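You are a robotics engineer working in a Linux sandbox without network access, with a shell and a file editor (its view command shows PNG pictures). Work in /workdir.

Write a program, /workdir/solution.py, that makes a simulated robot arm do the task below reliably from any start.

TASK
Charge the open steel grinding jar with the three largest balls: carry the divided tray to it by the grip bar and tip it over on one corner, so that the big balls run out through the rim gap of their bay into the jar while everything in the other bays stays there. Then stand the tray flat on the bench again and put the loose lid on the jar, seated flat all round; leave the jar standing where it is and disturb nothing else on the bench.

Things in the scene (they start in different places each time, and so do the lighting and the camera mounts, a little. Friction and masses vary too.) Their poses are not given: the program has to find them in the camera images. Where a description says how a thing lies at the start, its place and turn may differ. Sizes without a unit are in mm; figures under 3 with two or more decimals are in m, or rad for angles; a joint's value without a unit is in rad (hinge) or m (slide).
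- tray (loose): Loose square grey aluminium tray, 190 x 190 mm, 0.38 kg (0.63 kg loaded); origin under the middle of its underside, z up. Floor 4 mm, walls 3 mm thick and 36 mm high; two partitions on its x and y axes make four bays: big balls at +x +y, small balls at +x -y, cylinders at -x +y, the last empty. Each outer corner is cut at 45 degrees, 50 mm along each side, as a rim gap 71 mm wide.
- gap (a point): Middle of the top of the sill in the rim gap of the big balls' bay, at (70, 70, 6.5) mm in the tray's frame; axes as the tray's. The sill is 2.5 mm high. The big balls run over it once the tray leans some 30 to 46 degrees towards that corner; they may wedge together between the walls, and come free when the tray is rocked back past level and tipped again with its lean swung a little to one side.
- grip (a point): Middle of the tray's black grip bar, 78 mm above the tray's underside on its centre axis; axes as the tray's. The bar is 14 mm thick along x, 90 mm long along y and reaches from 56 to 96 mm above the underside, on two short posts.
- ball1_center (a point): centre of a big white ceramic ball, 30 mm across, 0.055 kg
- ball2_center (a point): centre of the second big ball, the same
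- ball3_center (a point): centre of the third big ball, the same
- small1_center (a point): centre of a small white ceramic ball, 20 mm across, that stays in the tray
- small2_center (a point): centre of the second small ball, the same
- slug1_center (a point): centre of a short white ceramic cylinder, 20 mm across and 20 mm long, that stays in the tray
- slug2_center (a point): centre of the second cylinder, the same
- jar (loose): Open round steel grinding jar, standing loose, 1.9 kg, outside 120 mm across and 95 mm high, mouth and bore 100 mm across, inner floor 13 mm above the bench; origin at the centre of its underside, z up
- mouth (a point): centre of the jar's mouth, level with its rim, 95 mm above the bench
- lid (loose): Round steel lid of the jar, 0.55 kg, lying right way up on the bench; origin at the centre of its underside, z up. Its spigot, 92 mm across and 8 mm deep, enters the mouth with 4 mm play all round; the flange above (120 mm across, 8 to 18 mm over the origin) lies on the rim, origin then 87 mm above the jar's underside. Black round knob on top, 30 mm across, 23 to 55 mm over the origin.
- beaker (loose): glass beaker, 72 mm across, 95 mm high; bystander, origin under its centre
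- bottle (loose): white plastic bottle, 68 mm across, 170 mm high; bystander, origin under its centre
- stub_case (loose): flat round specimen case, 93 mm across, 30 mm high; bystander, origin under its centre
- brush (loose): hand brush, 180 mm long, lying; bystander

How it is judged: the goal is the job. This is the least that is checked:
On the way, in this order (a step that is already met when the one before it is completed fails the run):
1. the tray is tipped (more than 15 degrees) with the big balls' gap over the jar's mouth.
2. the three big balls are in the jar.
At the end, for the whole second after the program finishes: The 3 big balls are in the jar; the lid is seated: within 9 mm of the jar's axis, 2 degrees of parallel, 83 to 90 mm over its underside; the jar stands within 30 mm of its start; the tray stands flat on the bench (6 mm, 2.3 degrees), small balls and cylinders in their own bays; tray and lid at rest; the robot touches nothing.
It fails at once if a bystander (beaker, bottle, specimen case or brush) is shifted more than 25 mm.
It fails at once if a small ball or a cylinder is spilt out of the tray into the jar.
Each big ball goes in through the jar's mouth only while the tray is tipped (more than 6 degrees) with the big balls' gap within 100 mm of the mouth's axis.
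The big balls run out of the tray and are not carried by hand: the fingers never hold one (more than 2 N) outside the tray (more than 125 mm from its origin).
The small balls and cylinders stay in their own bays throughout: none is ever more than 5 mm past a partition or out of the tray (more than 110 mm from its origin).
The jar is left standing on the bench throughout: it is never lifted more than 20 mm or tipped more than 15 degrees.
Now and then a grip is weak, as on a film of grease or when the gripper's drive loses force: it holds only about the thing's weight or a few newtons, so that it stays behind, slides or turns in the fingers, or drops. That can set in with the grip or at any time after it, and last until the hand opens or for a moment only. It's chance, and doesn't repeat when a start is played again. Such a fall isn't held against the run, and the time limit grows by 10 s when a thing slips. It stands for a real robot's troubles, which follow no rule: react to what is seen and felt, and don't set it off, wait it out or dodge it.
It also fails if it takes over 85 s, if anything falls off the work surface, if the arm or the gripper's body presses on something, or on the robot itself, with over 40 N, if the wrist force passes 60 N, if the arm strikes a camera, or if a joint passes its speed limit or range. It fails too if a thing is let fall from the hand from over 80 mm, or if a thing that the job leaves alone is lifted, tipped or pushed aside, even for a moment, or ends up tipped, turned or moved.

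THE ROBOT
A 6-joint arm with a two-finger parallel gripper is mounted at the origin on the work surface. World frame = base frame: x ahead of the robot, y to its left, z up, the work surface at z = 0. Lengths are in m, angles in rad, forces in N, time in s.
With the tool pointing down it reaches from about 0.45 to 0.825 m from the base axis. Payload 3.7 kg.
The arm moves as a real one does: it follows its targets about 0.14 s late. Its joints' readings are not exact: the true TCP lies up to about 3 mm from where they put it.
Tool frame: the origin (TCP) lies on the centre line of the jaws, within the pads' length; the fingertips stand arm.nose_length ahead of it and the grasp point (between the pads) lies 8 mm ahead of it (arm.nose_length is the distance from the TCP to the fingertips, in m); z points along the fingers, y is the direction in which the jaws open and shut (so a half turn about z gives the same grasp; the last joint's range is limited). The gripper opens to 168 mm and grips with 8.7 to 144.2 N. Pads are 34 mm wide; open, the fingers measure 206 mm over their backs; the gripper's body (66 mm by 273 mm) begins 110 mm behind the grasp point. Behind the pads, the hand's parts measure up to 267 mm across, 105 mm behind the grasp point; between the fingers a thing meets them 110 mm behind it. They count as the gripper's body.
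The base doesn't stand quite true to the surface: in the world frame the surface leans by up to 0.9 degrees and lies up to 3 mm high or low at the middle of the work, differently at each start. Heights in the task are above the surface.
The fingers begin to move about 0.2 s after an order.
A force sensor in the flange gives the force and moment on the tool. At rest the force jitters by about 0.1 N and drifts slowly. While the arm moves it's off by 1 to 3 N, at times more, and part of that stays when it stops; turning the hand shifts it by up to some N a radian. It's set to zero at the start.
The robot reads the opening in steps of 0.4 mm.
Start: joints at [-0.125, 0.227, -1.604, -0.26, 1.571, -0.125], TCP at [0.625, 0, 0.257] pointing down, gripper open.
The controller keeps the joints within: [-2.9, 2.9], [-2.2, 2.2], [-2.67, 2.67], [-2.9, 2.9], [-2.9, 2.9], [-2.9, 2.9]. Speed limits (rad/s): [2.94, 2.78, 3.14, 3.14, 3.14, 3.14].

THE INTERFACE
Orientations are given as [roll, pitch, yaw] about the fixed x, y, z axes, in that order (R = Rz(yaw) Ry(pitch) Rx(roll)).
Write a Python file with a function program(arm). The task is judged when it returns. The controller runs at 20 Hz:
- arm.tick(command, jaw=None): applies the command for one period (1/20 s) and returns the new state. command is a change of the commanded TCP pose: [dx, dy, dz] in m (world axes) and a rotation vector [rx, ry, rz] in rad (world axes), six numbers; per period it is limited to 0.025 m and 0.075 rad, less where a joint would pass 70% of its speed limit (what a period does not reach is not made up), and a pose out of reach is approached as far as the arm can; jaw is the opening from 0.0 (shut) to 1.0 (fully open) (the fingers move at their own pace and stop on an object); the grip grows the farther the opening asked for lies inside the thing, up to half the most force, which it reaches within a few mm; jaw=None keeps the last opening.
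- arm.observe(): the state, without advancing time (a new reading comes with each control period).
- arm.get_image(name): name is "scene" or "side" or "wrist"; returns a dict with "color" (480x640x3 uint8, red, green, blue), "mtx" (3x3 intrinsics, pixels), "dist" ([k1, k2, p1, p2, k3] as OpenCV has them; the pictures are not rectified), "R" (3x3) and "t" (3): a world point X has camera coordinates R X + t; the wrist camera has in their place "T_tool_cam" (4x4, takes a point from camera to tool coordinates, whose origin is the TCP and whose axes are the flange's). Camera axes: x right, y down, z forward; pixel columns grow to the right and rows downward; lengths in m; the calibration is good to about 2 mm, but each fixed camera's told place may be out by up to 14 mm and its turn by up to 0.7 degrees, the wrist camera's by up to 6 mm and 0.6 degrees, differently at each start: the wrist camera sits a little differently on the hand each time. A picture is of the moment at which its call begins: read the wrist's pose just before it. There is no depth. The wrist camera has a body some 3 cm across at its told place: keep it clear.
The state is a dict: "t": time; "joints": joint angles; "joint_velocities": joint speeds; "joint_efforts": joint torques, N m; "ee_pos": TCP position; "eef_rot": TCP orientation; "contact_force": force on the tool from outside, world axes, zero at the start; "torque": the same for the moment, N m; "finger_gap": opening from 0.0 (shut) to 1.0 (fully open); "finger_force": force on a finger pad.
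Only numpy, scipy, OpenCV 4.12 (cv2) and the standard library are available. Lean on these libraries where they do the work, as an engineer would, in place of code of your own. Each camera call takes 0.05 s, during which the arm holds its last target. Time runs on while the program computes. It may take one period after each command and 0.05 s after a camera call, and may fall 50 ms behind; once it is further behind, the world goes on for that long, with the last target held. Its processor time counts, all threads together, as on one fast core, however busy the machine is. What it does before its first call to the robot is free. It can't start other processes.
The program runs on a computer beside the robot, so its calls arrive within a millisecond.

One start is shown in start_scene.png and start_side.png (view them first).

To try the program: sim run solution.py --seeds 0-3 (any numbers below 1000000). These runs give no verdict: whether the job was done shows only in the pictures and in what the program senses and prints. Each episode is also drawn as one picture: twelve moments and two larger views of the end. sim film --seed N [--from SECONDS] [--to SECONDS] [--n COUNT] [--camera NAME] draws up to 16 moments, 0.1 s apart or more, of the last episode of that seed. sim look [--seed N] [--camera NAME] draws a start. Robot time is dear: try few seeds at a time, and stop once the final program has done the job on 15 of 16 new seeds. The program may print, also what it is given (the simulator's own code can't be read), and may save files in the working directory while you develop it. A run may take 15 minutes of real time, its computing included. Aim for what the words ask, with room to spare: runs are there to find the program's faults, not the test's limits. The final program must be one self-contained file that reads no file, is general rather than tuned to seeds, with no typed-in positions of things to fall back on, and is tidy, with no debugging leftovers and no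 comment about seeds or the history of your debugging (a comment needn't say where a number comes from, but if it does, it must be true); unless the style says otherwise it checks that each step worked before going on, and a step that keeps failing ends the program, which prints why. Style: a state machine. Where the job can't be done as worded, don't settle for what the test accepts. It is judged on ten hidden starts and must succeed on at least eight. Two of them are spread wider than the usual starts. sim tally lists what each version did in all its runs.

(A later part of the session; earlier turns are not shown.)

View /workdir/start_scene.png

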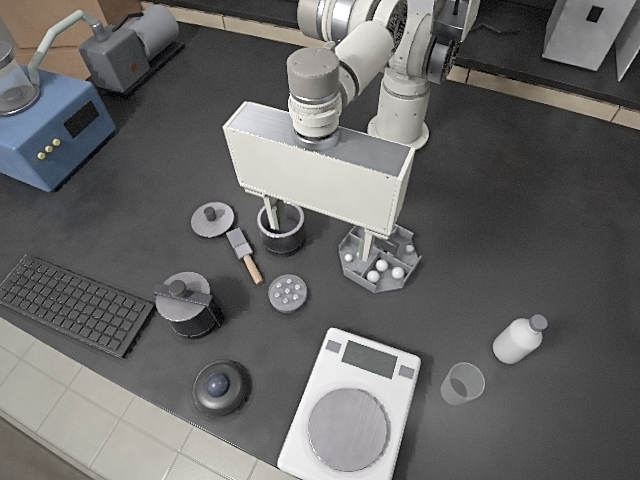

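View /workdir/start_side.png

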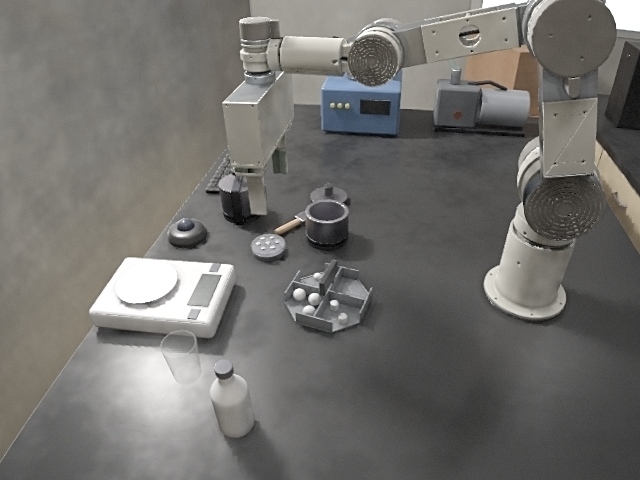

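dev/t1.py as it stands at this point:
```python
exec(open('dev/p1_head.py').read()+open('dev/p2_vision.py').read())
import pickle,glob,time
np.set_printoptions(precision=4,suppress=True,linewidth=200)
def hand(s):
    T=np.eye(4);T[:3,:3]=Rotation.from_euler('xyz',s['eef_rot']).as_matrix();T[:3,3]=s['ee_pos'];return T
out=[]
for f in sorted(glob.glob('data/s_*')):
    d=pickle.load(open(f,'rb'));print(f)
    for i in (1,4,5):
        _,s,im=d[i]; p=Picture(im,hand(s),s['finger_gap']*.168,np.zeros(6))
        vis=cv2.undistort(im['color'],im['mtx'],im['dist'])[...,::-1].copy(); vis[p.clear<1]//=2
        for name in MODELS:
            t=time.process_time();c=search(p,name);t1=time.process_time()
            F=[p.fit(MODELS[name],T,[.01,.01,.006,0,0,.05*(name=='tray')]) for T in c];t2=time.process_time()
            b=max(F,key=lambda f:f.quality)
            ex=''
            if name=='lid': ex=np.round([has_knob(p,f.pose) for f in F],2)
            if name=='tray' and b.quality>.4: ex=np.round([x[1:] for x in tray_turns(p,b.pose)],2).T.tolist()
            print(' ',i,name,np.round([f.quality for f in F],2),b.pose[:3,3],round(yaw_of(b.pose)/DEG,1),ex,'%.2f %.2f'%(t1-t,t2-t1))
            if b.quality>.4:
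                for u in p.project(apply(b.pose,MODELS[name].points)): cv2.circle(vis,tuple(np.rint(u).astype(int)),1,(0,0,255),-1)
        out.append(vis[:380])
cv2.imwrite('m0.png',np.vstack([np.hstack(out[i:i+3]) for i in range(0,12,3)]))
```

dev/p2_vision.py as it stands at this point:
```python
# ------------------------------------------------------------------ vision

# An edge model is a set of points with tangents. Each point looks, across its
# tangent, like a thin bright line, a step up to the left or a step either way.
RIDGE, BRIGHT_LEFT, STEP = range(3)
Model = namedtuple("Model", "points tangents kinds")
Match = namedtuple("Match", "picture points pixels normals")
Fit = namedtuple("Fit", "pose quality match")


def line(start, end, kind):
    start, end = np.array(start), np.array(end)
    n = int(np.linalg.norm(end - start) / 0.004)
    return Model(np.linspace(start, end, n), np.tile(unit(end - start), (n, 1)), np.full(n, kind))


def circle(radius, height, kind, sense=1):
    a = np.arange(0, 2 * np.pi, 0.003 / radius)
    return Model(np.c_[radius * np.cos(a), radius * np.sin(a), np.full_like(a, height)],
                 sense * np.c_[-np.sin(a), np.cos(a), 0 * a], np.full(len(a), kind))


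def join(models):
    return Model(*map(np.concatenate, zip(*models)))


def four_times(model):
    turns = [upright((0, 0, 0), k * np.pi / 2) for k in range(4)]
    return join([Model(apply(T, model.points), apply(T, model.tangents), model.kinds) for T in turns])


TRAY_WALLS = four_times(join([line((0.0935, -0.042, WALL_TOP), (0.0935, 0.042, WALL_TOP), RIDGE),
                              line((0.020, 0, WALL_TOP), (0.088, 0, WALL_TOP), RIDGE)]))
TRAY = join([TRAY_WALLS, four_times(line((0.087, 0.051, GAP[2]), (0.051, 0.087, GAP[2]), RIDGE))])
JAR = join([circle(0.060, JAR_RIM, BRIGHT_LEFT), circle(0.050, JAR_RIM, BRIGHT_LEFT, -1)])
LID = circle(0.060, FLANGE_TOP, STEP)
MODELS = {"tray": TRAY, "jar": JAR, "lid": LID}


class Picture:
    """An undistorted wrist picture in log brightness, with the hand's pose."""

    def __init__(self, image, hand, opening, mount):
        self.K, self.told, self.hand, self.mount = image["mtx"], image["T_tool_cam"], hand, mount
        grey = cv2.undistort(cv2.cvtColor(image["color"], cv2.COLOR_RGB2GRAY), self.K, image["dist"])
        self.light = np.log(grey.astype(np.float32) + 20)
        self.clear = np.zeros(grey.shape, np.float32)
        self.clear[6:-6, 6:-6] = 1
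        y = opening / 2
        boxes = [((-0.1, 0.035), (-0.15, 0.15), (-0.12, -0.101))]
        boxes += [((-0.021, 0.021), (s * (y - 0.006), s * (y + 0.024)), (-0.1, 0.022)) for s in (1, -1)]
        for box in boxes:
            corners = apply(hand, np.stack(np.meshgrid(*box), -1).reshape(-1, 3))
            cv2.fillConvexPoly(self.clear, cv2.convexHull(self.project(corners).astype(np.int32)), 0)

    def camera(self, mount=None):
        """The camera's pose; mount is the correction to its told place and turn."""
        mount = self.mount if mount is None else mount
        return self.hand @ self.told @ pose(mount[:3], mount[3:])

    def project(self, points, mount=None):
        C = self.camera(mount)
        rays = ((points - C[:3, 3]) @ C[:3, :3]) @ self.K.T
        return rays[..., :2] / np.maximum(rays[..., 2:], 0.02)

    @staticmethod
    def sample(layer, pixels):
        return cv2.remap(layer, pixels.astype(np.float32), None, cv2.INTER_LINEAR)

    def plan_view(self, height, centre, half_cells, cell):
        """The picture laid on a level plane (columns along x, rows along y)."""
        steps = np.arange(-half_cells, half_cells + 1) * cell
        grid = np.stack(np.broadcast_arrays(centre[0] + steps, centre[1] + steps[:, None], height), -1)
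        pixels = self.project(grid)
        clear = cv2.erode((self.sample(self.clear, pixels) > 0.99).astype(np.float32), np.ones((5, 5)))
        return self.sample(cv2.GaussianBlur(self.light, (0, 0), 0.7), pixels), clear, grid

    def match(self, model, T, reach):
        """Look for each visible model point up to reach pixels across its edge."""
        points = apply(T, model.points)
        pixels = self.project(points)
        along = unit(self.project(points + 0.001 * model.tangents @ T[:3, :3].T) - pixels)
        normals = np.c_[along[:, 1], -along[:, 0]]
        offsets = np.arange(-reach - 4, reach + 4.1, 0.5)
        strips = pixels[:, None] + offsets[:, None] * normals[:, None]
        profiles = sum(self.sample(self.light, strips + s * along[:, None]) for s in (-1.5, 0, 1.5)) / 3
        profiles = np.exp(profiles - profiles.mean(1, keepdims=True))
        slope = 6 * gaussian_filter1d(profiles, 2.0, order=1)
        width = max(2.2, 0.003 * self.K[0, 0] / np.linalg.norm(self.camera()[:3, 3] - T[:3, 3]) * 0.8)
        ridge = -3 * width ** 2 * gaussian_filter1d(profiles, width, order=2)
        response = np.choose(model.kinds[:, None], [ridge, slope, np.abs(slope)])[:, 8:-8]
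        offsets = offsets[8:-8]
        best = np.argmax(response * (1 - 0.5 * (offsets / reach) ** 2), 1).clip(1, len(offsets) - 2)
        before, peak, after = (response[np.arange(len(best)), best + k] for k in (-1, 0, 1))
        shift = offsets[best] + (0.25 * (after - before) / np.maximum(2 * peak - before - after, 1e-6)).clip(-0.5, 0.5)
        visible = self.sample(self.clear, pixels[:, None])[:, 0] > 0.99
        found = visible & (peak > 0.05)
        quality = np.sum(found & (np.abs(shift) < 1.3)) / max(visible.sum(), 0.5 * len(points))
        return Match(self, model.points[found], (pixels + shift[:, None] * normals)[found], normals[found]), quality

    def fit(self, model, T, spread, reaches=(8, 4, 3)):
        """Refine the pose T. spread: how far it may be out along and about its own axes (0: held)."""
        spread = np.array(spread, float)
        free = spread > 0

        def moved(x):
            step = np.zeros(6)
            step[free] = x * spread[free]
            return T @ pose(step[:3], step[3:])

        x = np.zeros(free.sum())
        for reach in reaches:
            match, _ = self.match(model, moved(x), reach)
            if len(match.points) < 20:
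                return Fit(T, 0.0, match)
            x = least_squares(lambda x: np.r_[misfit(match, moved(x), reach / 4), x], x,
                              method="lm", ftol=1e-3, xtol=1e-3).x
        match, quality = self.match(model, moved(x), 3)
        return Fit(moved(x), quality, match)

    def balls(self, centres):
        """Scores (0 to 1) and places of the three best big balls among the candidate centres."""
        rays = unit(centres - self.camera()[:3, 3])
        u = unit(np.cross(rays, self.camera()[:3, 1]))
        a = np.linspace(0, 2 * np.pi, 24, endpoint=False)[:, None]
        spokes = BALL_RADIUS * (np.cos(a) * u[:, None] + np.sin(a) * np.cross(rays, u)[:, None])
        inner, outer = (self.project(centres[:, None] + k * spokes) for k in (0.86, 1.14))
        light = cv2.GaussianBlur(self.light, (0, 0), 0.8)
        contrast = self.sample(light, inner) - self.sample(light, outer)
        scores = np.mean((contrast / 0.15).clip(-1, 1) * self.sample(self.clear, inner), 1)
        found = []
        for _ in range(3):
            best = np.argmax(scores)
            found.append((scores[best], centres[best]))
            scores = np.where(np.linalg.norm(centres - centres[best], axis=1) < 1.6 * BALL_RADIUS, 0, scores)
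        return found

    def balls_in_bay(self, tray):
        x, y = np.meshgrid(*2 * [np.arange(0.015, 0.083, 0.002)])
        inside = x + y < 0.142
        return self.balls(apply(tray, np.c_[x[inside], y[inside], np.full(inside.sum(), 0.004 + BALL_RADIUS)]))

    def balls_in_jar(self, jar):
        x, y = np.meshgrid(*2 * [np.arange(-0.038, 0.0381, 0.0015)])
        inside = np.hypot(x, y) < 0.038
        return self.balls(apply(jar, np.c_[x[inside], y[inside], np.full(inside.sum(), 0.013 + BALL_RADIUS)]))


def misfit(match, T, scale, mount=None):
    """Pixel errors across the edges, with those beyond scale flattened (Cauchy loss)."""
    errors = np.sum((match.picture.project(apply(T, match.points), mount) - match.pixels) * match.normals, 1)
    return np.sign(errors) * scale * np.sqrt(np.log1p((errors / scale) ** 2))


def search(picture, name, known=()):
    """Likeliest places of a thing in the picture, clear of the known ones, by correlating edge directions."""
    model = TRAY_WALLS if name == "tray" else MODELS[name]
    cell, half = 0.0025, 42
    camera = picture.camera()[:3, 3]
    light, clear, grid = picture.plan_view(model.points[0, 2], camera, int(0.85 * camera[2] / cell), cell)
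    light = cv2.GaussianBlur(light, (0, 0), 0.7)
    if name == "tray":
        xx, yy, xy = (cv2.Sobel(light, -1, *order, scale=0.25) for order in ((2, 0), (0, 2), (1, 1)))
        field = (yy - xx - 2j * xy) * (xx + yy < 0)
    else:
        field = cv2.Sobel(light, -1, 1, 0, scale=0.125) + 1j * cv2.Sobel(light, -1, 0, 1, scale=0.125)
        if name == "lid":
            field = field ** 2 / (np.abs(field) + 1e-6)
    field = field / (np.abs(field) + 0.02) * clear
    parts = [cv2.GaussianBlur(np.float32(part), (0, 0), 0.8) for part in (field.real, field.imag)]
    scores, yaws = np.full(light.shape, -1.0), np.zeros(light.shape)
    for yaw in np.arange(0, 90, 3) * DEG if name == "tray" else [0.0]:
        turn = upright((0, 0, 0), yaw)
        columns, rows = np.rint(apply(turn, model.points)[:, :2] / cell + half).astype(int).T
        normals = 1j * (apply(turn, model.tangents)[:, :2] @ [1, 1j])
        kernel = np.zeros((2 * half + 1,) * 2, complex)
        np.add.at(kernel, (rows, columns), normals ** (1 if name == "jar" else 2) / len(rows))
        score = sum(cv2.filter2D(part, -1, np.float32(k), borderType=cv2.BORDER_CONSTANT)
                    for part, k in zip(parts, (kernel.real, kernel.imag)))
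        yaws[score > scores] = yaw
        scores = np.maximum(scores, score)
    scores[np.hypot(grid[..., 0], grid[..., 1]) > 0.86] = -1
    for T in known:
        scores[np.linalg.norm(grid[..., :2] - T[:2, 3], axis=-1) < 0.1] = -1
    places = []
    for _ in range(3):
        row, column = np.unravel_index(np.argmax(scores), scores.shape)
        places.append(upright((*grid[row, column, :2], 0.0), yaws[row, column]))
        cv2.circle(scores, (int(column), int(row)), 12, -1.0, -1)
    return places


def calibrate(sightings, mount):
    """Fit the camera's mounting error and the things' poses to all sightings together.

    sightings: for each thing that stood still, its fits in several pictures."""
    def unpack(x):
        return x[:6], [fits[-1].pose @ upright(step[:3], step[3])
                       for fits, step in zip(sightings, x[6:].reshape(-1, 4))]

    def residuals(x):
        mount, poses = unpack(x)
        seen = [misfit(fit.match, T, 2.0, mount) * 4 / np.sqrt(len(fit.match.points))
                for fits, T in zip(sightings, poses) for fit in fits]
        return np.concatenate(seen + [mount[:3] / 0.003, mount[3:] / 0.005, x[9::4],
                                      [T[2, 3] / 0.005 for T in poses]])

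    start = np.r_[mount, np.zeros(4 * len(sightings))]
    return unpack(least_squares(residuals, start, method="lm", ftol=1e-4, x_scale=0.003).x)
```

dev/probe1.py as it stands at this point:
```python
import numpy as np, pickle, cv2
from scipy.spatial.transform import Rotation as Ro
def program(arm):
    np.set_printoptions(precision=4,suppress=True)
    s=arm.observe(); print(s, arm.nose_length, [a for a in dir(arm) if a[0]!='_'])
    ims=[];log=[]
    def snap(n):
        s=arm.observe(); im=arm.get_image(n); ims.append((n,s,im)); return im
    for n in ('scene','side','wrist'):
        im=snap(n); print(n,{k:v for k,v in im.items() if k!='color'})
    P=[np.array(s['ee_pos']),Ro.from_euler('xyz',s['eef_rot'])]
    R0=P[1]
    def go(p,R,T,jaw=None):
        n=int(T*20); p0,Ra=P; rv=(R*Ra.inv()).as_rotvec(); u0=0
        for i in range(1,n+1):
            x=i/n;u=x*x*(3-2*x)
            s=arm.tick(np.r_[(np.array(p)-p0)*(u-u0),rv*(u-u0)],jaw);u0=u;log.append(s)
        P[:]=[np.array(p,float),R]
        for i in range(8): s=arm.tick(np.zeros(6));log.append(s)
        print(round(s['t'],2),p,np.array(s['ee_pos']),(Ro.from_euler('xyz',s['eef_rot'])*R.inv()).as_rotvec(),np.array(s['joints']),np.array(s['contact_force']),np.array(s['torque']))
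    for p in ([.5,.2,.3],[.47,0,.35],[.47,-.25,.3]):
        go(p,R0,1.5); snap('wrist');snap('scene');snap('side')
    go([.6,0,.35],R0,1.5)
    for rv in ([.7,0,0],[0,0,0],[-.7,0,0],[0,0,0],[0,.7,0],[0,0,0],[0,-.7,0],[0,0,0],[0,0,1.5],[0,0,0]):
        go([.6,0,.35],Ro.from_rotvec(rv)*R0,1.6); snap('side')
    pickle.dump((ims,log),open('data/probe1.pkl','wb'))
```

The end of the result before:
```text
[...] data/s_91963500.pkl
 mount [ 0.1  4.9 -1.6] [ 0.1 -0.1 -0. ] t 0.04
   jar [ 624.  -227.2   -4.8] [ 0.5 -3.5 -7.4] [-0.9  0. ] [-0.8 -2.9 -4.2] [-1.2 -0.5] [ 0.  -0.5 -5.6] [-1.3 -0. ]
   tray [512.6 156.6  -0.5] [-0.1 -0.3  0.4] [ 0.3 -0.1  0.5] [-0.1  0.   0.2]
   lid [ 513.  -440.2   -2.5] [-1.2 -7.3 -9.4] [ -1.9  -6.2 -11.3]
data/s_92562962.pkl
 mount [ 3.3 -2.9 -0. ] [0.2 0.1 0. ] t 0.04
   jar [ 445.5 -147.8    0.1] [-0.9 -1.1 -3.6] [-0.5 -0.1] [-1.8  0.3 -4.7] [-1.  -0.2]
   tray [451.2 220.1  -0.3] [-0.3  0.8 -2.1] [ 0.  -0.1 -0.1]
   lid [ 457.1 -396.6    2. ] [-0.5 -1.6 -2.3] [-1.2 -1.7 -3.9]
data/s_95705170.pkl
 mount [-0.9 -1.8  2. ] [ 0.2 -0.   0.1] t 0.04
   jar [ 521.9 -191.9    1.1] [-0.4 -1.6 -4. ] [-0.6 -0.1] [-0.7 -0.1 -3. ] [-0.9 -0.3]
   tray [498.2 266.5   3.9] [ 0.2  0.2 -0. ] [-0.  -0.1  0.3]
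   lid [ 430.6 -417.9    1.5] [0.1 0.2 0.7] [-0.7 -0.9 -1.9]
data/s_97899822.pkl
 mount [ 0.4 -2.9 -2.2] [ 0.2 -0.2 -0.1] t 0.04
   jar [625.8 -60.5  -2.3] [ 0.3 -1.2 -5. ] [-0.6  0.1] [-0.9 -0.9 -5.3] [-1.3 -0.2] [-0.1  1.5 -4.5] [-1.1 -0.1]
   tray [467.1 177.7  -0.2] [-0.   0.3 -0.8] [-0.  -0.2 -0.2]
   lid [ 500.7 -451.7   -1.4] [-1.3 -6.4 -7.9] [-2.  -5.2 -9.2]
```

```bash
cd /workdir; python3 - <<'E'
s=open('dev/p2_vision.py').read()
s=s.replace("""JAR = join([circle(0.060, JAR_RIM, BRIGHT_LEFT), circle(0.050, JAR_RIM, BRIGHT_LEFT, -1)])
LID = circle(0.060, FLANGE_TOP, STEP)
""","""# The top faces of rim and flange look 1 mm smaller in radius than the parts.
JAR = join([circle(0.059, JAR_RIM, BRIGHT_LEFT), circle(0.050, JAR_RIM, BRIGHT_LEFT, -1)])
LID = circle(0.059, FLANGE_TOP, STEP)
LID_AND_KNOB = join([LID, circle(0.014, KNOB_TOP, STEP)])
""")
s=s.replace("""    light = cv2.GaussianBlur(light, (0, 0), 0.7)
    if name""","""    x, y, w, h = cv2.boundingRect(clear.astype(np.uint8))
    light, clear, grid = (layer[y:y + h, x:x + w] for layer in (light, clear, grid))
    light = cv2.GaussianBlur(light, (0, 0), 0.7)
    if name""")
s=s.replace("np.arange(0, 90, 3) * DEG","np.arange(0, 90, 4.5) * DEG")
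open('dev/p2_vision.py','w').write(s)
E
cat > dev/p3_motion.py <<'E'
# ------------------------------------------------------------------ motion

PERIOD = 0.05
JOINT_RANGE = np.array([2.9, 2.2, 2.67, 2.9, 2.9, 2.9])
JOINT_SPEED = np.array([2.94, 2.78, 3.14, 3.14, 3.14, 3.14])
WRIST_TURN = 2.8
# Link lengths, fitted to the arm's joint and TCP readings.
SHOULDER, SIDESTEP, UPPER_ARM, FOREARM, WRIST, TOOL = 0.3096, 0.078, 0.3346, 0.3257, 0.2302, 0.2944


class Setback(Exception):
    """A step did not work. resume names the state to go on from (None: give up)."""

    def __init__(self, reason, resume=None):
        super().__init__(reason)
        self.resume = resume


def joints_for(T):
    """Inverse kinematics on the arm's starting branch; None out of reach."""
    fingers = T[:3, 2]
    wrist = T[:3, 3] - TOOL * fingers
    q1 = bearing(wrist) - np.arcsin(min(1.0, SIDESTEP / np.hypot(*wrist[:2])))
    ahead, across = heading(q1), heading(q1 + np.pi / 2)
    link = unit(np.cross(fingers, across))
    fold = wrist - WRIST * link
    r, z = fold @ ahead, fold[2] - SHOULDER
    cosine = (r * r + z * z - UPPER_ARM ** 2 - FOREARM ** 2) / (2 * UPPER_ARM * FOREARM)
    if abs(cosine) > 0.98:
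        return None
    bend = np.arccos(cosine)
    q2 = np.arctan2(r, z) - np.arctan2(FOREARM * np.sin(bend), UPPER_ARM + FOREARM * cosine)
    q4 = wrap(np.arctan2(link @ ahead, link[2]) - q2 - bend)
    return np.array([q1, q2, -bend, q4, np.arccos(-fingers @ across), np.arctan2(link @ T[:3, 1], link @ T[:3, 0])])


def base_turn(position):
    """The first joint's angle with the tool pointing down over position."""
    return bearing(position) - np.arcsin(SIDESTEP / np.hypot(*position[:2]))


def reachable_yaw(position, yaw):
    """The yaw nearest to the one asked for that the last joint allows."""
    return base_turn(position) + np.clip(wrap(yaw - base_turn(position)), -WRIST_TURN, WRIST_TURN)


def ease(u):
    return u ** 3 * (10 - 15 * u + 6 * u * u)


def between(A, B):
    """A path over 0..1 between two roughly downward hand poses, turning the way the last joint can."""
    yaws = [base_turn(T[:3, 3]) + wrap(yaw_of(T) - base_turn(T[:3, 3])) for T in (A, B)]
    leans = [rotvec_of(np.linalg.inv(pointing_down(T[:3, 3], yaw)) @ T) for T, yaw in zip((A, B), yaws)]

    def path(u):
        position, yaw, lean = ((1 - u) * a + u * b for a, b in ((A[:3, 3], B[:3, 3]), yaws, leans))
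        return pointing_down(position, yaw) @ pose(rotvec=lean)
    return path


def raised(T, height):
    return pose(height * UP) @ T


class Hand:
    """Smooth, guarded motion of the hand, and its camera."""

    def __init__(self, arm):
        self.arm = arm
        self.state = arm.observe()
        self.target = self.pose
        self.jaw = 1.0
        self.mount = np.zeros(6)

    @property
    def pose(self):
        return pose(self.state["ee_pos"], Rotation.from_euler("xyz", self.state["eef_rot"]).as_rotvec())

    @property
    def force(self):
        return np.array(self.state["contact_force"])

    @property
    def opening(self):
        return self.state["finger_gap"] * JAW_SPAN

    @property
    def time(self):
        return self.state["t"]

    def set_jaws(self, opening):
        self.jaw = float(np.clip(opening / JAW_SPAN, 0, 1))

    def step(self, T):
        command = np.r_[T[:3, 3] - self.target[:3, 3], rotvec_of(T[:3, :3] @ self.target[:3, :3].T)]
        self.state = self.arm.tick(command, self.jaw)
        self.target = T

    def wait(self, seconds, watch=None):
        end = self.time + seconds - PERIOD / 2
        while self.time < end:
            self.step(self.target)
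            if watch:
                watch()

    def follow(self, path, seconds, watch=None):
        """Run along path (over 0..1) in the given time, or slower where the arm's limits ask for it."""
        poses = [path(u) for u in np.linspace(0, 1, 17)]
        joints = [joints_for(T) for T in poses]
        if any(q is None or np.any(np.abs(q) > JOINT_RANGE - 0.02) for q in joints):
            raise Setback("the way to %s is out of reach" % poses[-1][:3, 3].round(3))
        strides = np.array([difference(A, B) for A, B in zip(poses, poses[1:])]) / (0.45, 1.4)
        turns = np.abs(np.diff(joints, axis=0)) / (0.63 * JOINT_SPEED)
        ticks = int(np.ceil(max(seconds, 16 * strides.max(), 16 * turns.max()) / PERIOD))
        for k in range(1, ticks + 1):
            self.step(path(k / ticks))
            if watch:
                watch()

    def move(self, goal, acceleration=1.5, spin=5.0, watch=None):
        """Go to goal within the given peak accelerations (m/s^2 and rad/s^2)."""
        path = between(self.target, goal)
        distance, angle = 2 * np.array(difference(self.target, path(0.5)))
        seconds = np.sqrt(5.8 * max(distance / acceleration, angle / spin, 0.005))
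        self.follow(lambda u: path(ease(u)), seconds, watch)

    def settle(self, watch=None):
        """Let the arm catch up, and take over any part of the commands that it did not follow."""
        self.wait(0.25, watch)
        for _ in range(10):
            if np.abs(self.state["joint_velocities"]).max() < 0.01:
                break
            self.wait(PERIOD, watch)
        distance, angle = difference(self.pose, self.target)
        if distance > 0.004 or angle > 0.015:
            self.target = self.pose

    def lower(self, depth, speed, limit):
        """Go straight down until something pushes back with limit newtons. True if it did."""
        end, rest = self.target[2, 3] - depth, [self.force[2]]
        while self.target[2, 3] > end:
            self.step(raised(self.target, -min(speed * PERIOD, self.target[2, 3] - end + 1e-6)))
            if self.force[2] - np.median(rest) > limit:
                self.step(raised(self.target, self.pose[2, 3] - self.target[2, 3]))
                return True
            rest.append(self.force[2])
        return False

    def picture(self):
        self.state = self.arm.observe()
        return Picture(self.arm.get_image("wrist"), self.pose, self.opening, self.mount)


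E
cat > dev/p4_job.py <<'E'
# ----------------------------------------------------------------- the job

TRAVEL_HEIGHT = 0.225     # of the TCP: the open fingers pass over the bottle
CARRY_CLEARANCE = 0.025   # of a carried thing over the jar's rim
POUR_CLEARANCE = 0.012    # of the tray's lowest corner over the rim
POUR_SETBACK = 0.020      # of the gap before the jar's axis: the balls fly forward
POUR_LEAN = 50 * DEG
ROCK_LEAN = -6 * DEG
SWINGS = (12 * DEG, -12 * DEG, 18 * DEG, -18 * DEG)
BALL_SCORE = 0.72
GOOD_FIT = 0.7
ATTEMPTS = 4
# Viewpoints that between them cover the arm's reach.
VIEWPOINTS = [(0.47, 0.0), (0.44, -0.27), (0.44, 0.27), (0.63, -0.2), (0.63, 0.2), (0.3, -0.45), (0.3, 0.45)]
VIEW_HEIGHT = 0.42

# Per thing: the TCP's height over its origin, the tool's yaw on it, and the width gripped.
Grasp = namedtuple("Grasp", "height yaw width")
GRASPS = {"tray": Grasp(0.083, np.pi / 2, 0.014), "lid": Grasp(0.045, 0.0, 0.030)}
STANDING = {"tray": (0.01, 0.01, 0.006, 0, 0, 0.05), "jar": (0.01, 0.01, 0.006, 0, 0, 0),
            "lid": (0.01, 0.01, 0.006, 0, 0, 0)}
IN_HAND = {"tray": (0.01, 0.01, 0.01, 0.1, 0.03, 0.05), "lid": (0.01, 0.01, 0.01, 0.02, 0.02, 0)}


def count(balls):
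    return sum(score > BALL_SCORE for score, _ in balls)


def pouring_pose(jar, direction, lean, swing=0.0):
    """The tray's pose with its gap over the mouth, facing direction and leaning towards direction + swing."""
    T = pose(rotvec=lean * heading(direction + swing + np.pi / 2)) @ upright((0, 0, 0), direction - np.pi / 4)
    shift = jar[:3, 3] - POUR_SETBACK * heading(direction) - apply(T, GAP)
    shift[2] = jar[2, 3] + JAR_RIM + POUR_CLEARANCE - apply(T, TRAY_OUTLINE)[:, 2].min()
    return pose(shift) @ T


class Job:
    """The state machine. Each state is a method that returns the name of the next."""

    def __init__(self, arm):
        self.hand = Hand(arm)
        self.poses = {}        # where each thing stands
        self.sightings = {}    # its fits since it last moved
        self.earlier = []      # sightings of things that have moved since
        self.home = None       # where the tray stood at the start
        self.held = None       # name of the thing in the hand
        self.in_hand = None    # its pose in the tool frame
        self.last_look = 0.0
        self.direction = 0.0
        self.rocks = 0
        self.poured = False

    def run(self):
        state, setbacks = "survey", {}
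        while state != "done":
            print("%5.1f s  %s" % (self.hand.time, state))
            try:
                state = getattr(self, state)()
            except Setback as setback:
                setbacks[state] = setbacks.get(state, 0) + 1
                print("%5.1f s  %s: %s" % (self.hand.time, state, setback))
                if setback.resume is None or setbacks[state] >= ATTEMPTS:
                    print("Giving up in %s: %s" % (state, setback))
                    return
                state = setback.resume
        print("%5.1f s  done: three balls are in the jar and the lid is seated" % self.hand.time)

    # ---- seeing

    def record(self, name, fit):
        """Add a sighting and refine the camera's mounting and the poses with it."""
        self.sightings.setdefault(name, []).append(fit)
        self.hand.mount, poses = calibrate(list(self.sightings.values()) + self.earlier, self.hand.mount)
        self.poses.update(zip(self.sightings, poses))

    def forget(self, name):
        fits = self.sightings.pop(name, [])
        if len(fits) > 1:
            self.earlier.append(fits)

    def detect(self, picture, name):
        others = [self.poses[other] for other in self.sightings if other != name]
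        fits = [picture.fit(MODELS[name], T, STANDING[name]) for T in search(picture, name, others)]
        fit = max(fits, key=lambda fit: fit.quality)
        return fit if fit.quality > (0.85 if name == "lid" else GOOD_FIT) else None

    def scan(self, needed, wanted=(), viewpoints=VIEWPOINTS):
        """Visit viewpoints until the needed things are found; note the wanted ones if they show."""
        for x, y in viewpoints:
            self.rise()
            self.hand.set_jaws(JAW_SPAN)
            self.hand.move(pointing_down((x, y, VIEW_HEIGHT), 0.5 * np.arctan2(y, x)))
            self.hand.settle()
            picture = self.hand.picture()
            for name in (*needed, *wanted):
                if name not in self.sightings and (fit := self.detect(picture, name)):
                    self.record(name, fit)
            if all(name in self.sightings for name in needed):
                return
        raise Setback("cannot find the " + " or the ".join(n for n in needed if n not in self.sightings))

    def rise(self):
        if self.hand.target[2, 3] < TRAVEL_HEIGHT - 0.01:
            self.hand.move(raised(self.hand.target, TRAVEL_HEIGHT - self.hand.target[2, 3]))

    def view(self, T, yaw):
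        """A picture from nearly straight above T."""
        self.rise()
        self.hand.set_jaws(JAW_SPAN)
        position = T[:3, 3] - 0.06 * heading(yaw) - 0.019 * heading(yaw + np.pi / 2)
        position[:2] *= max(1.0, 0.41 / np.hypot(*position[:2]))
        position[2] = TRAVEL_HEIGHT
        self.hand.move(pointing_down(position, reachable_yaw(position, yaw)))
        self.hand.settle()
        return self.hand.picture()

    def inspect(self, name, yaw):
        """Measure a standing thing from close above, looking further if it is not where it was."""
        for _ in range(ATTEMPTS):
            picture = self.view(self.poses[name], yaw)
            fit = picture.fit(MODELS[name], self.poses[name], STANDING[name], (14, 6, 3))
            if fit.quality > GOOD_FIT:
                self.record(name, fit)
                picture.mount = self.hand.mount
                return picture
            self.forget(name)
            if fit := self.detect(picture, name):
                self.poses[name] = fit.pose
            else:
                self.scan([name])
        raise Setback("cannot measure the " + name)

    # ---- holding

    def grasp(self, name, yaw, resume):
        """Grip a thing by its bar or knob, and measure how it sits in the hand."""
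        hand, grasp, thing = self.hand, GRASPS[name], self.poses[name]
        position = apply(thing, grasp.height * UP)
        goal = pointing_down(position, reachable_yaw(position, yaw))
        hand.set_jaws(grasp.width + 0.04)
        hand.move(raised(goal, max(0.06, JAR_RIM + 0.04 - position[2])))
        hand.move(raised(goal, 0.0), 0.8, watch=self.collision_guard(resume))
        hand.settle()
        for opening in np.linspace(grasp.width + 0.02, grasp.width - 0.012, 12):
            hand.set_jaws(opening)
            hand.wait(PERIOD)
        for _ in range(30):
            hand.wait(PERIOD)
            if hand.state["finger_force"] > 50:
                break
        hand.wait(0.15)
        self.forget(name)
        self.held = name
        self.in_hand = np.linalg.inv(pointing_down(grasp.height * UP, grasp.yaw))
        if abs(hand.opening - grasp.width) > 0.008 or hand.state["finger_force"] < 25:
            raise Setback("poor grip: %.0f mm, %.0f N" % (1000 * hand.opening, hand.state["finger_force"]), resume)
        measured = self.measure_held()
        if measured is None:
            raise Setback("cannot see the %s in the hand" % name, resume)
        self.in_hand = measured

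    def measure_held(self, picture=None):
        """The held thing's pose in the tool frame, or None if it is not seen there."""
        picture = picture or self.hand.picture()
        self.last_look = self.hand.time
        for reaches in ((5, 3), (20, 10, 5, 3)):
            fit = picture.fit(MODELS[self.held], picture.hand @ self.in_hand, IN_HAND[self.held], reaches)
            if fit.quality > 0.6:
                return np.linalg.inv(picture.hand) @ fit.pose
        return None

    def check_hold(self, resume, look=True):
        """Raise a setback if the fingers feel, or the camera sees, the held thing slip."""
        hand = self.hand
        if hand.opening < GRASPS[self.held].width - 0.008:
            raise Setback("the %s has dropped" % self.held, resume)
        if hand.state["finger_force"] < 20:
            raise Setback("the grip has gone weak", resume)
        if look:
            picture = hand.picture()
            measured = self.measure_held(picture)
            if measured is None:
                raise Setback("the %s is out of place in the hand" % self.held, resume)
            distance, angle = difference(measured, self.in_hand)
            if distance > 0.004 or angle > 4 * DEG:
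                self.in_hand = measured
                raise Setback("the %s slipped %.0f mm, %.0f deg" % (self.held, 1000 * distance, angle / DEG), resume)
            return picture

    def hold_guard(self, resume):
        return lambda: self.check_hold(resume, look=self.hand.time - self.last_look > 0.45)

    def collision_guard(self, resume):
        rest = self.hand.force

        def watch():
            if np.linalg.norm(self.hand.force - rest) > 15:
                self.hand.step(raised(self.hand.target, self.hand.pose[2, 3] - self.hand.target[2, 3]))
                raise Setback("the fingers ran into something", resume)
        return watch

    def hand_for(self, T):
        """The hand's pose that puts the held thing at T."""
        return T @ np.linalg.inv(self.in_hand)

    def release(self):
        """Open, and back off upwards."""
        hand = self.hand
        width = hand.opening + 0.04
        hand.set_jaws(width)
        for _ in range(30):
            hand.wait(PERIOD)
            if hand.opening > width - 0.02:
                break
        self.held = None
        hand.move(raised(hand.target, max(0.06, TRAVEL_HEIGHT - hand.target[2, 3])))

    # ---- states: the tray

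    def survey(self):
        self.scan(["jar", "tray"], ["lid"])
        self.face_big_balls(self.sightings["tray"][-1].match.picture)
        return "measure_jar"

    def face_big_balls(self, picture):
        """The walls fix the tray's yaw to a quarter turn; the big balls tell which. Returns their number."""
        turns = [upright((0, 0, 0), k * np.pi / 2) for k in range(4)]
        balls = [picture.balls_in_bay(self.poses["tray"] @ turn) for turn in turns]
        k = np.argmax([sum(score ** 4 for score, _ in bay) for bay in balls])
        turn = turns[k]
        self.poses["tray"] = self.poses["tray"] @ turn
        self.sightings["tray"] = [Fit(fit.pose @ turn, fit.quality, fit.match._replace(
            points=apply(turn.T, fit.match.points))) for fit in self.sightings.get("tray", [])]
        return count(balls[k])

    def tray_grasp_yaw(self):
        return yaw_of(self.poses["tray"]) + GRASPS["tray"].yaw

    def measure_jar(self):
        """Seen with the hand turned aside, the jar also shows how the camera is mounted."""
        side = np.sign(wrap(self.tray_grasp_yaw() - base_turn(self.poses["tray"][:3, 3])))
        self.inspect("jar", side * 75 * DEG)
        return "measure_tray"

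    def measure_tray(self):
        yaw = self.tray_grasp_yaw()
        if not self.face_big_balls(self.inspect("tray", yaw)):
            raise Setback("no big ball is in the tray", "check_jar" if self.poured else "measure_tray")
        if abs(wrap(self.tray_grasp_yaw() - yaw)) > 30 * DEG:
            raise Setback("the big balls lie in another bay than was thought", "measure_tray")
        self.home = self.poses["tray"]
        return "grasp_tray"

    def grasp_tray(self):
        """The camera goes on the big balls' side. Where the last joint falls short of that,
        by 20 degrees at most, the closing jaws turn the tray into line."""
        self.grasp("tray", self.tray_grasp_yaw(), "let_go_of_tray")
        return "lift_tray"

    def lift_tray(self):
        hand, guard = self.hand, self.hold_guard("lower_tray")
        hand.move(raised(hand.target, 0.015), 0.4, watch=guard)
        hand.settle(guard)
        self.check_hold("lower_tray")
        height = self.poses["jar"][2, 3] + JAR_RIM + CARRY_CLEARANCE
        hand.move(raised(hand.target, height - (hand.target @ self.in_hand)[2, 3]), 0.6, watch=guard)
        return "carry_tray"

    def pour_direction(self):
        """The direction nearest to that from tray to jar in which the arm can tip the tray freely."""
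        jar = self.poses["jar"]
        straight = bearing(jar[:3, 3] - self.home[:3, 3])
        for turn in sorted(np.arange(-90, 91, 10) * DEG, key=abs):
            joints = [joints_for(self.hand_for(pouring_pose(jar, straight + turn, lean, swing)))
                      for lean in (ROCK_LEAN, POUR_LEAN / 2, POUR_LEAN) for swing in SWINGS[-2:]]
            if all(q is not None and np.all(np.abs(q) < JOINT_RANGE - 0.2) and abs(q[2]) > 0.5
                   and np.sin(q[4]) > 0.45 for q in joints):
                return straight + turn
        raise Setback("the arm cannot tip the tray over the jar")

    def carry_tray(self):
        """Gently, so that nothing gathers the speed to hop a sill."""
        hand, guard = self.hand, self.hold_guard("return_tray")
        self.direction = self.pour_direction()
        level = self.hand_for(pouring_pose(self.poses["jar"], self.direction, 0.0))
        hand.move(raised(level, CARRY_CLEARANCE - POUR_CLEARANCE), 0.18, 1.3, guard)
        hand.move(level, 0.4, watch=guard)
        self.lean = self.swing = 0.0
        return "pour"

    def tip(self, lean, seconds, watch=None):
        start = self.lean

        def path(u):
            self.lean = start + (lean - start) * (3 - 2 * u) * u * u
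            return self.hand_for(pouring_pose(self.poses["jar"], self.direction, self.lean, self.swing))
        self.hand.follow(path, seconds, watch)

    def pour(self):
        """A slight lean first gathers the balls at the sill; then they are tipped over it."""
        guard = self.hold_guard("level_tray")
        self.poured = True
        self.tip(3 * DEG, 2.0, guard)
        self.tip(POUR_LEAN, 3.5, guard)
        for _ in range(4):
            self.hand.wait(0.25)
            picture = self.check_hold("level_tray")
            left = count(picture.balls_in_bay(picture.hand @ self.in_hand))
            if not left:
                return "level_tray"
        raise Setback("%d big balls are stuck in the tray" % left, "rock_tray")

    def rock_tray(self):
        """Free wedged balls: back past level, and swing the next lean to one side."""
        guard = self.hold_guard("level_tray")
        self.tip(ROCK_LEAN, 2.5, guard)
        self.hand.wait(0.3, guard)
        self.tip(0.0, 0.6, guard)
        self.swing = SWINGS[self.rocks % len(SWINGS)]
        self.rocks += 1
        return "pour"

    def level_tray(self):
        self.tip(0.0, 0.5 + 2.0 * abs(self.lean))
        return "return_tray"

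    def return_tray(self):
        """Back over the place it came from, at the nearest yaw that covers the same patch of bench."""
        hand = self.hand
        tray = hand.target @ self.in_hand
        height = self.poses["jar"][2, 3] + JAR_RIM + CARRY_CLEARANCE
        places = [self.home @ upright((0, 0, 0), k * np.pi / 2) for k in range(4)]
        places = [T for T in places if abs(wrap(yaw_of(self.hand_for(T)) - base_turn(T[:3, 3]))) < WRIST_TURN]
        wrist = joints_for(hand.target)[5]
        self.home = min(places, key=lambda T: abs(joints_for(self.hand_for(T))[5] - wrist))
        hand.move(self.hand_for(raised(self.home, max(height, tray[2, 3]) - self.home[2, 3])), 0.25, 1.3)
        return "lower_tray"

    def lower_tray(self):
        hand = self.hand
        height = (hand.target @ self.in_hand)[2, 3] - self.home[2, 3]
        if height > 0.012:
            hand.move(raised(hand.target, 0.008 - height), 0.6)
        hand.settle()
        if not hand.lower(0.02, 0.012, 3.0):
            print("the tray did not touch down")
        return "let_go_of_tray"

    def let_go_of_tray(self):
        self.poses["tray"] = upright(self.home[:3, 3], yaw_of(self.hand.target @ self.in_hand))
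        self.release()
        return "check_jar" if self.poured else "measure_tray"

    def check_jar(self):
        jar = self.poses["jar"]
        picture = self.inspect("jar", base_turn(jar[:3, 3]))
        balls = picture.balls_in_jar(self.poses["jar"])
        print([b[0] for b in balls])
        if count(balls) < 3:
            raise Setback("%d big balls are in the jar" % count(balls), "measure_tray")
        self.poses["jar"] = picture.fit(JAR, self.poses["jar"], (0.01, 0.01, 0.0005, 0, 0, 0)).pose
        self.seat = upright(self.poses["jar"][:3, 3] + LID_SEAT * UP, yaw_of(picture.hand))
        return "measure_lid"

    # ---- states: the lid

    def measure_lid(self):
        if "lid" not in self.poses:
            self.scan(["lid"], viewpoints=VIEWPOINTS[1:] + VIEWPOINTS[:1])
        self.inspect("lid", base_turn(self.poses["lid"][:3, 3]))
        return "grasp_lid"

    def grasp_lid(self):
        self.grasp("lid", base_turn(self.poses["lid"][:3, 3]), "let_go_of_lid")
        return "carry_lid"

    def carry_lid(self):
        hand, guard = self.hand, self.hold_guard("let_go_of_lid")
        above = raised(self.seat, JAR_RIM - LID_SEAT + CARRY_CLEARANCE)
        hand.move(raised(hand.target, above[2, 3] - (hand.target @ self.in_hand)[2, 3]), 1.0, watch=guard)
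        hand.move(self.hand_for(above), 1.0, watch=guard)
        return "seat_lid"

    def seat_lid(self):
        hand = self.hand
        hand.settle()
        self.in_hand = self.measure_held()
        print(self.in_hand)
        hand.move(self.hand_for(raised(self.seat, 0.013)), 0.5)
        hand.settle()
        touched = hand.lower(0.02, 0.012, 3.5)
        height = (hand.pose @ self.in_hand)[2, 3] - self.seat[2, 3]
        print(touched, height)
        return "let_go_of_lid"

    def let_go_of_lid(self):
        self.release()
        return "check_lid"

    def check_lid(self):
        picture = self.view(self.seat, yaw_of(self.seat))
        fit = picture.fit(LID_AND_KNOB, self.seat, (0.01, 0.01, 0.01, 0.1, 0.1, 0))
        print(fit.quality, fit.pose[:3, 3] - self.seat[:3, 3], fit.pose[:3, 2] / DEG, self.hand.mount)
        return "done"


def program(arm):
    Job(arm).run()
E
cat > dev/log.py <<'E'


import pickle as _pk, time as _tm
class _Log:
    def __init__(s,arm): s.a=arm; s.nose_length=arm.nose_length; s.log=[]; s.ims=[]; s.job=None
    def observe(s): return s.a.observe()
    def tick(s,c,j=None):
        r=s.a.tick(c,j); s.log.append((r,j)); return r
    def get_image(s,n):
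        st=s.a.observe(); im=s.a.get_image(n)
        s.ims.append((st,im,s.job.hand.mount.copy(),s.job.held,s.job.in_hand,dict(s.job.poses))); return im
def program(arm):
    L=_Log(arm); L.job=Job(L)
    try: L.job.run()
    finally:
        f='data/r_%d.pkl'%int(L.ims[0][1]['color'].sum()); print('LOG',f); _pk.dump((L.log,L.ims),open(f,'wb'))
E
cat > dev/build.sh <<'E'
cd /workdir; cat dev/p1_head.py dev/p2_vision.py dev/p3_motion.py dev/p4_job.py > solution.py; cat solution.py dev/log.py > dev/logged.py
E
sh dev/build.sh; python3 - <<'E'
exec(open('solution.py').read())
import pickle
_,log=pickle.load(open('data/probe1.pkl','rb'))
e=[]
for s in log:
    q=joints_for(pose(s['ee_pos'],Rotation.from_euler('xyz',s['eef_rot']).as_rotvec()))
    if q is not None: e.append(q-s['joints'])
print(np.abs(e).max(0))
j=Job.__new__(Job); j.in_hand=np.linalg.inv(pointing_down(.083*UP,np.pi/2))
for jx,jy in((.43,0),(.45,-.15),(.55,0),(.63,-.23),(.7,0),(.75,-.1)):
  for tx,ty in ((.41,.29),(.6,.2)):
    j.poses={'jar':upright((jx,jy,0))};j.home=upright((tx,ty,0))
    try:
        d=j.pour_direction();print(jx,jy,tx,ty,round(d/DEG),round(bearing([jx-tx,jy-ty])/DEG),joints_for(j.hand_for(pouring_pose(j.poses['jar'],d,POUR_LEAN))).round(2))
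    except Setback as x: print(x)
E
```

```text
[1.01449147e-05 3.09102650e-04 6.66088034e-04 4.23621918e-04
 3.27612672e-06 3.39021175e+00]
0.43 0 0.41 0.29 -86 -86 [-0.58 -0.06 -1.89  0.37  2.22  0.09]
0.43 0 0.6 0.2 -90 -130 [-0.6  -0.11 -1.96  0.31  2.26  0.03]
0.45 -0.15 0.41 0.29 -85 -85 [-0.78  0.26 -1.47  0.58  2.09  0.29]
0.45 -0.15 0.6 0.2 -113 -113 [-0.89 -0.05 -1.95  0.17  2.32 -0.1 ]
0.55 0 0.41 0.29 -64 -64 [-0.39  0.5  -1.14  0.65  2.1   0.27]
0.55 0 0.6 0.2 -104 -104 [-0.52  0.07 -1.98 -0.16  2.4  -0.38]
0.63 -0.23 0.41 0.29 -117 -67 [-0.76  0.46 -1.46 -0.01  2.39 -0.35]
0.63 -0.23 0.6 0.2 -116 -86 [-0.76  0.47 -1.43  0.02  2.39 -0.32]
0.7 0 0.41 0.29 -105 -45 [-0.41  0.47 -1.55 -0.29  2.43 -0.56]
0.7 0 0.6 0.2 -103 -63 [-0.4   0.48 -1.52 -0.23  2.43 -0.52]
0.75 -0.1 0.41 0.29 -119 -49 [-0.51  0.6  -1.48 -0.5   2.44 -0.78]
the arm cannot tip the tray over the jar
```

```bash
cd /workdir; sed -i 's/np.arctan2(link @ T\[:3, 1\], link/np.arctan2(-link @ T[:3, 1], link/' dev/p3_motion.py; sh dev/build.sh; cat > dev/t3.py <<'E'
exec(open('solution.py').read())
import pickle,glob
np.set_printoptions(precision=3,suppress=True,linewidth=200)
out=[]
for f in sorted(glob.glob('data/s_*')):
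    d=pickle.load(open(f,'rb'))
    r=[]
    for i in (2,3):
        im=d[i][2];C=np.eye(4);C[:3,:3]=im['R'];C[:3,3]=im['t']
        p=Picture(dict(im,T_tool_cam=np.linalg.inv(C)),np.eye(4),.168,np.zeros(6))
        vis=cv2.undistort(im['color'],im['mtx'],im['dist'])[...,::-1].copy()
        u=p.project(np.array([.76,-.23,.08])).astype(int)
        r.append(cv2.resize(vis[u[1]-70:u[1]+70,u[0]-70:u[0]+80],None,fx=2.1,fy=2.1,interpolation=cv2.INTER_CUBIC))
    out.append(np.hstack(r))
cv2.imwrite('m0.png',np.vstack([np.hstack(out[i:i+3]) for i in range(0,9,3)]))
E
python3 dev/t3.py; sim run dev/logged.py --seeds 0
```

View /workdir/m0.png

```text
seed 0: ran (39.52 s, 0.32 s of it while the program computed)
  peaks (forces smoothed over 0.04 s; joint_speed as a share of its limit): {'wrist_N': 8.23, 'joint_speed': 0.62}
  printed:
      0.0 s  survey
      1.2 s  measure_jar
      3.6 s  measure_tray
      4.9 s  grasp_tray
      7.4 s  lift_tray
      9.4 s  carry_tray
     12.1 s  pour
     18.4 s  level_tray
     20.7 s  return_tray
     22.4 s  lower_tray
     24.6 s  let_go_of_tray
     25.7 s  check_jar
    [np.float32(1.0), np.float32(1.0), np.float32(0.97467834)]
     27.6 s  measure_lid
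     29.0 s  grasp_lid
     31.6 s  carry_lid
     34.0 s  seat_lid
    [[ 9.99947862e-01  1.05749327e-04  1.02109029e-02 -4.23308150e-06]
     [-4.14073298e-05 -9.99896163e-01  1.44104315e-02 -6.84824774e-05]
     [ 1.02113666e-02 -1.44101030e-02 -9.99844026e-01  4.71438265e-02]
     [ 0.00000000e+00  0.00000000e+00  0.00000000e+00  1.00000000e+00]]
    True 0.0012251966498124378
     36.3 s  let_go_of_lid
     37.3 s  check_lid
    1.0 [-4.37998722e-04  1.66231767e-05  1.34305665e-03] [ 0.25122934 -0.44358606 57.29351155] [-0.00027329 -0.00224098  0.00099279  0.00553872  0.00409067  0.01039624]
     38.1 s  done: three balls are in the jar and the lid is seated
    LOG data/r_106272936.pkl
seed 0 drawn, picture: /workdir/pics/film_20_0.png
1 run
```

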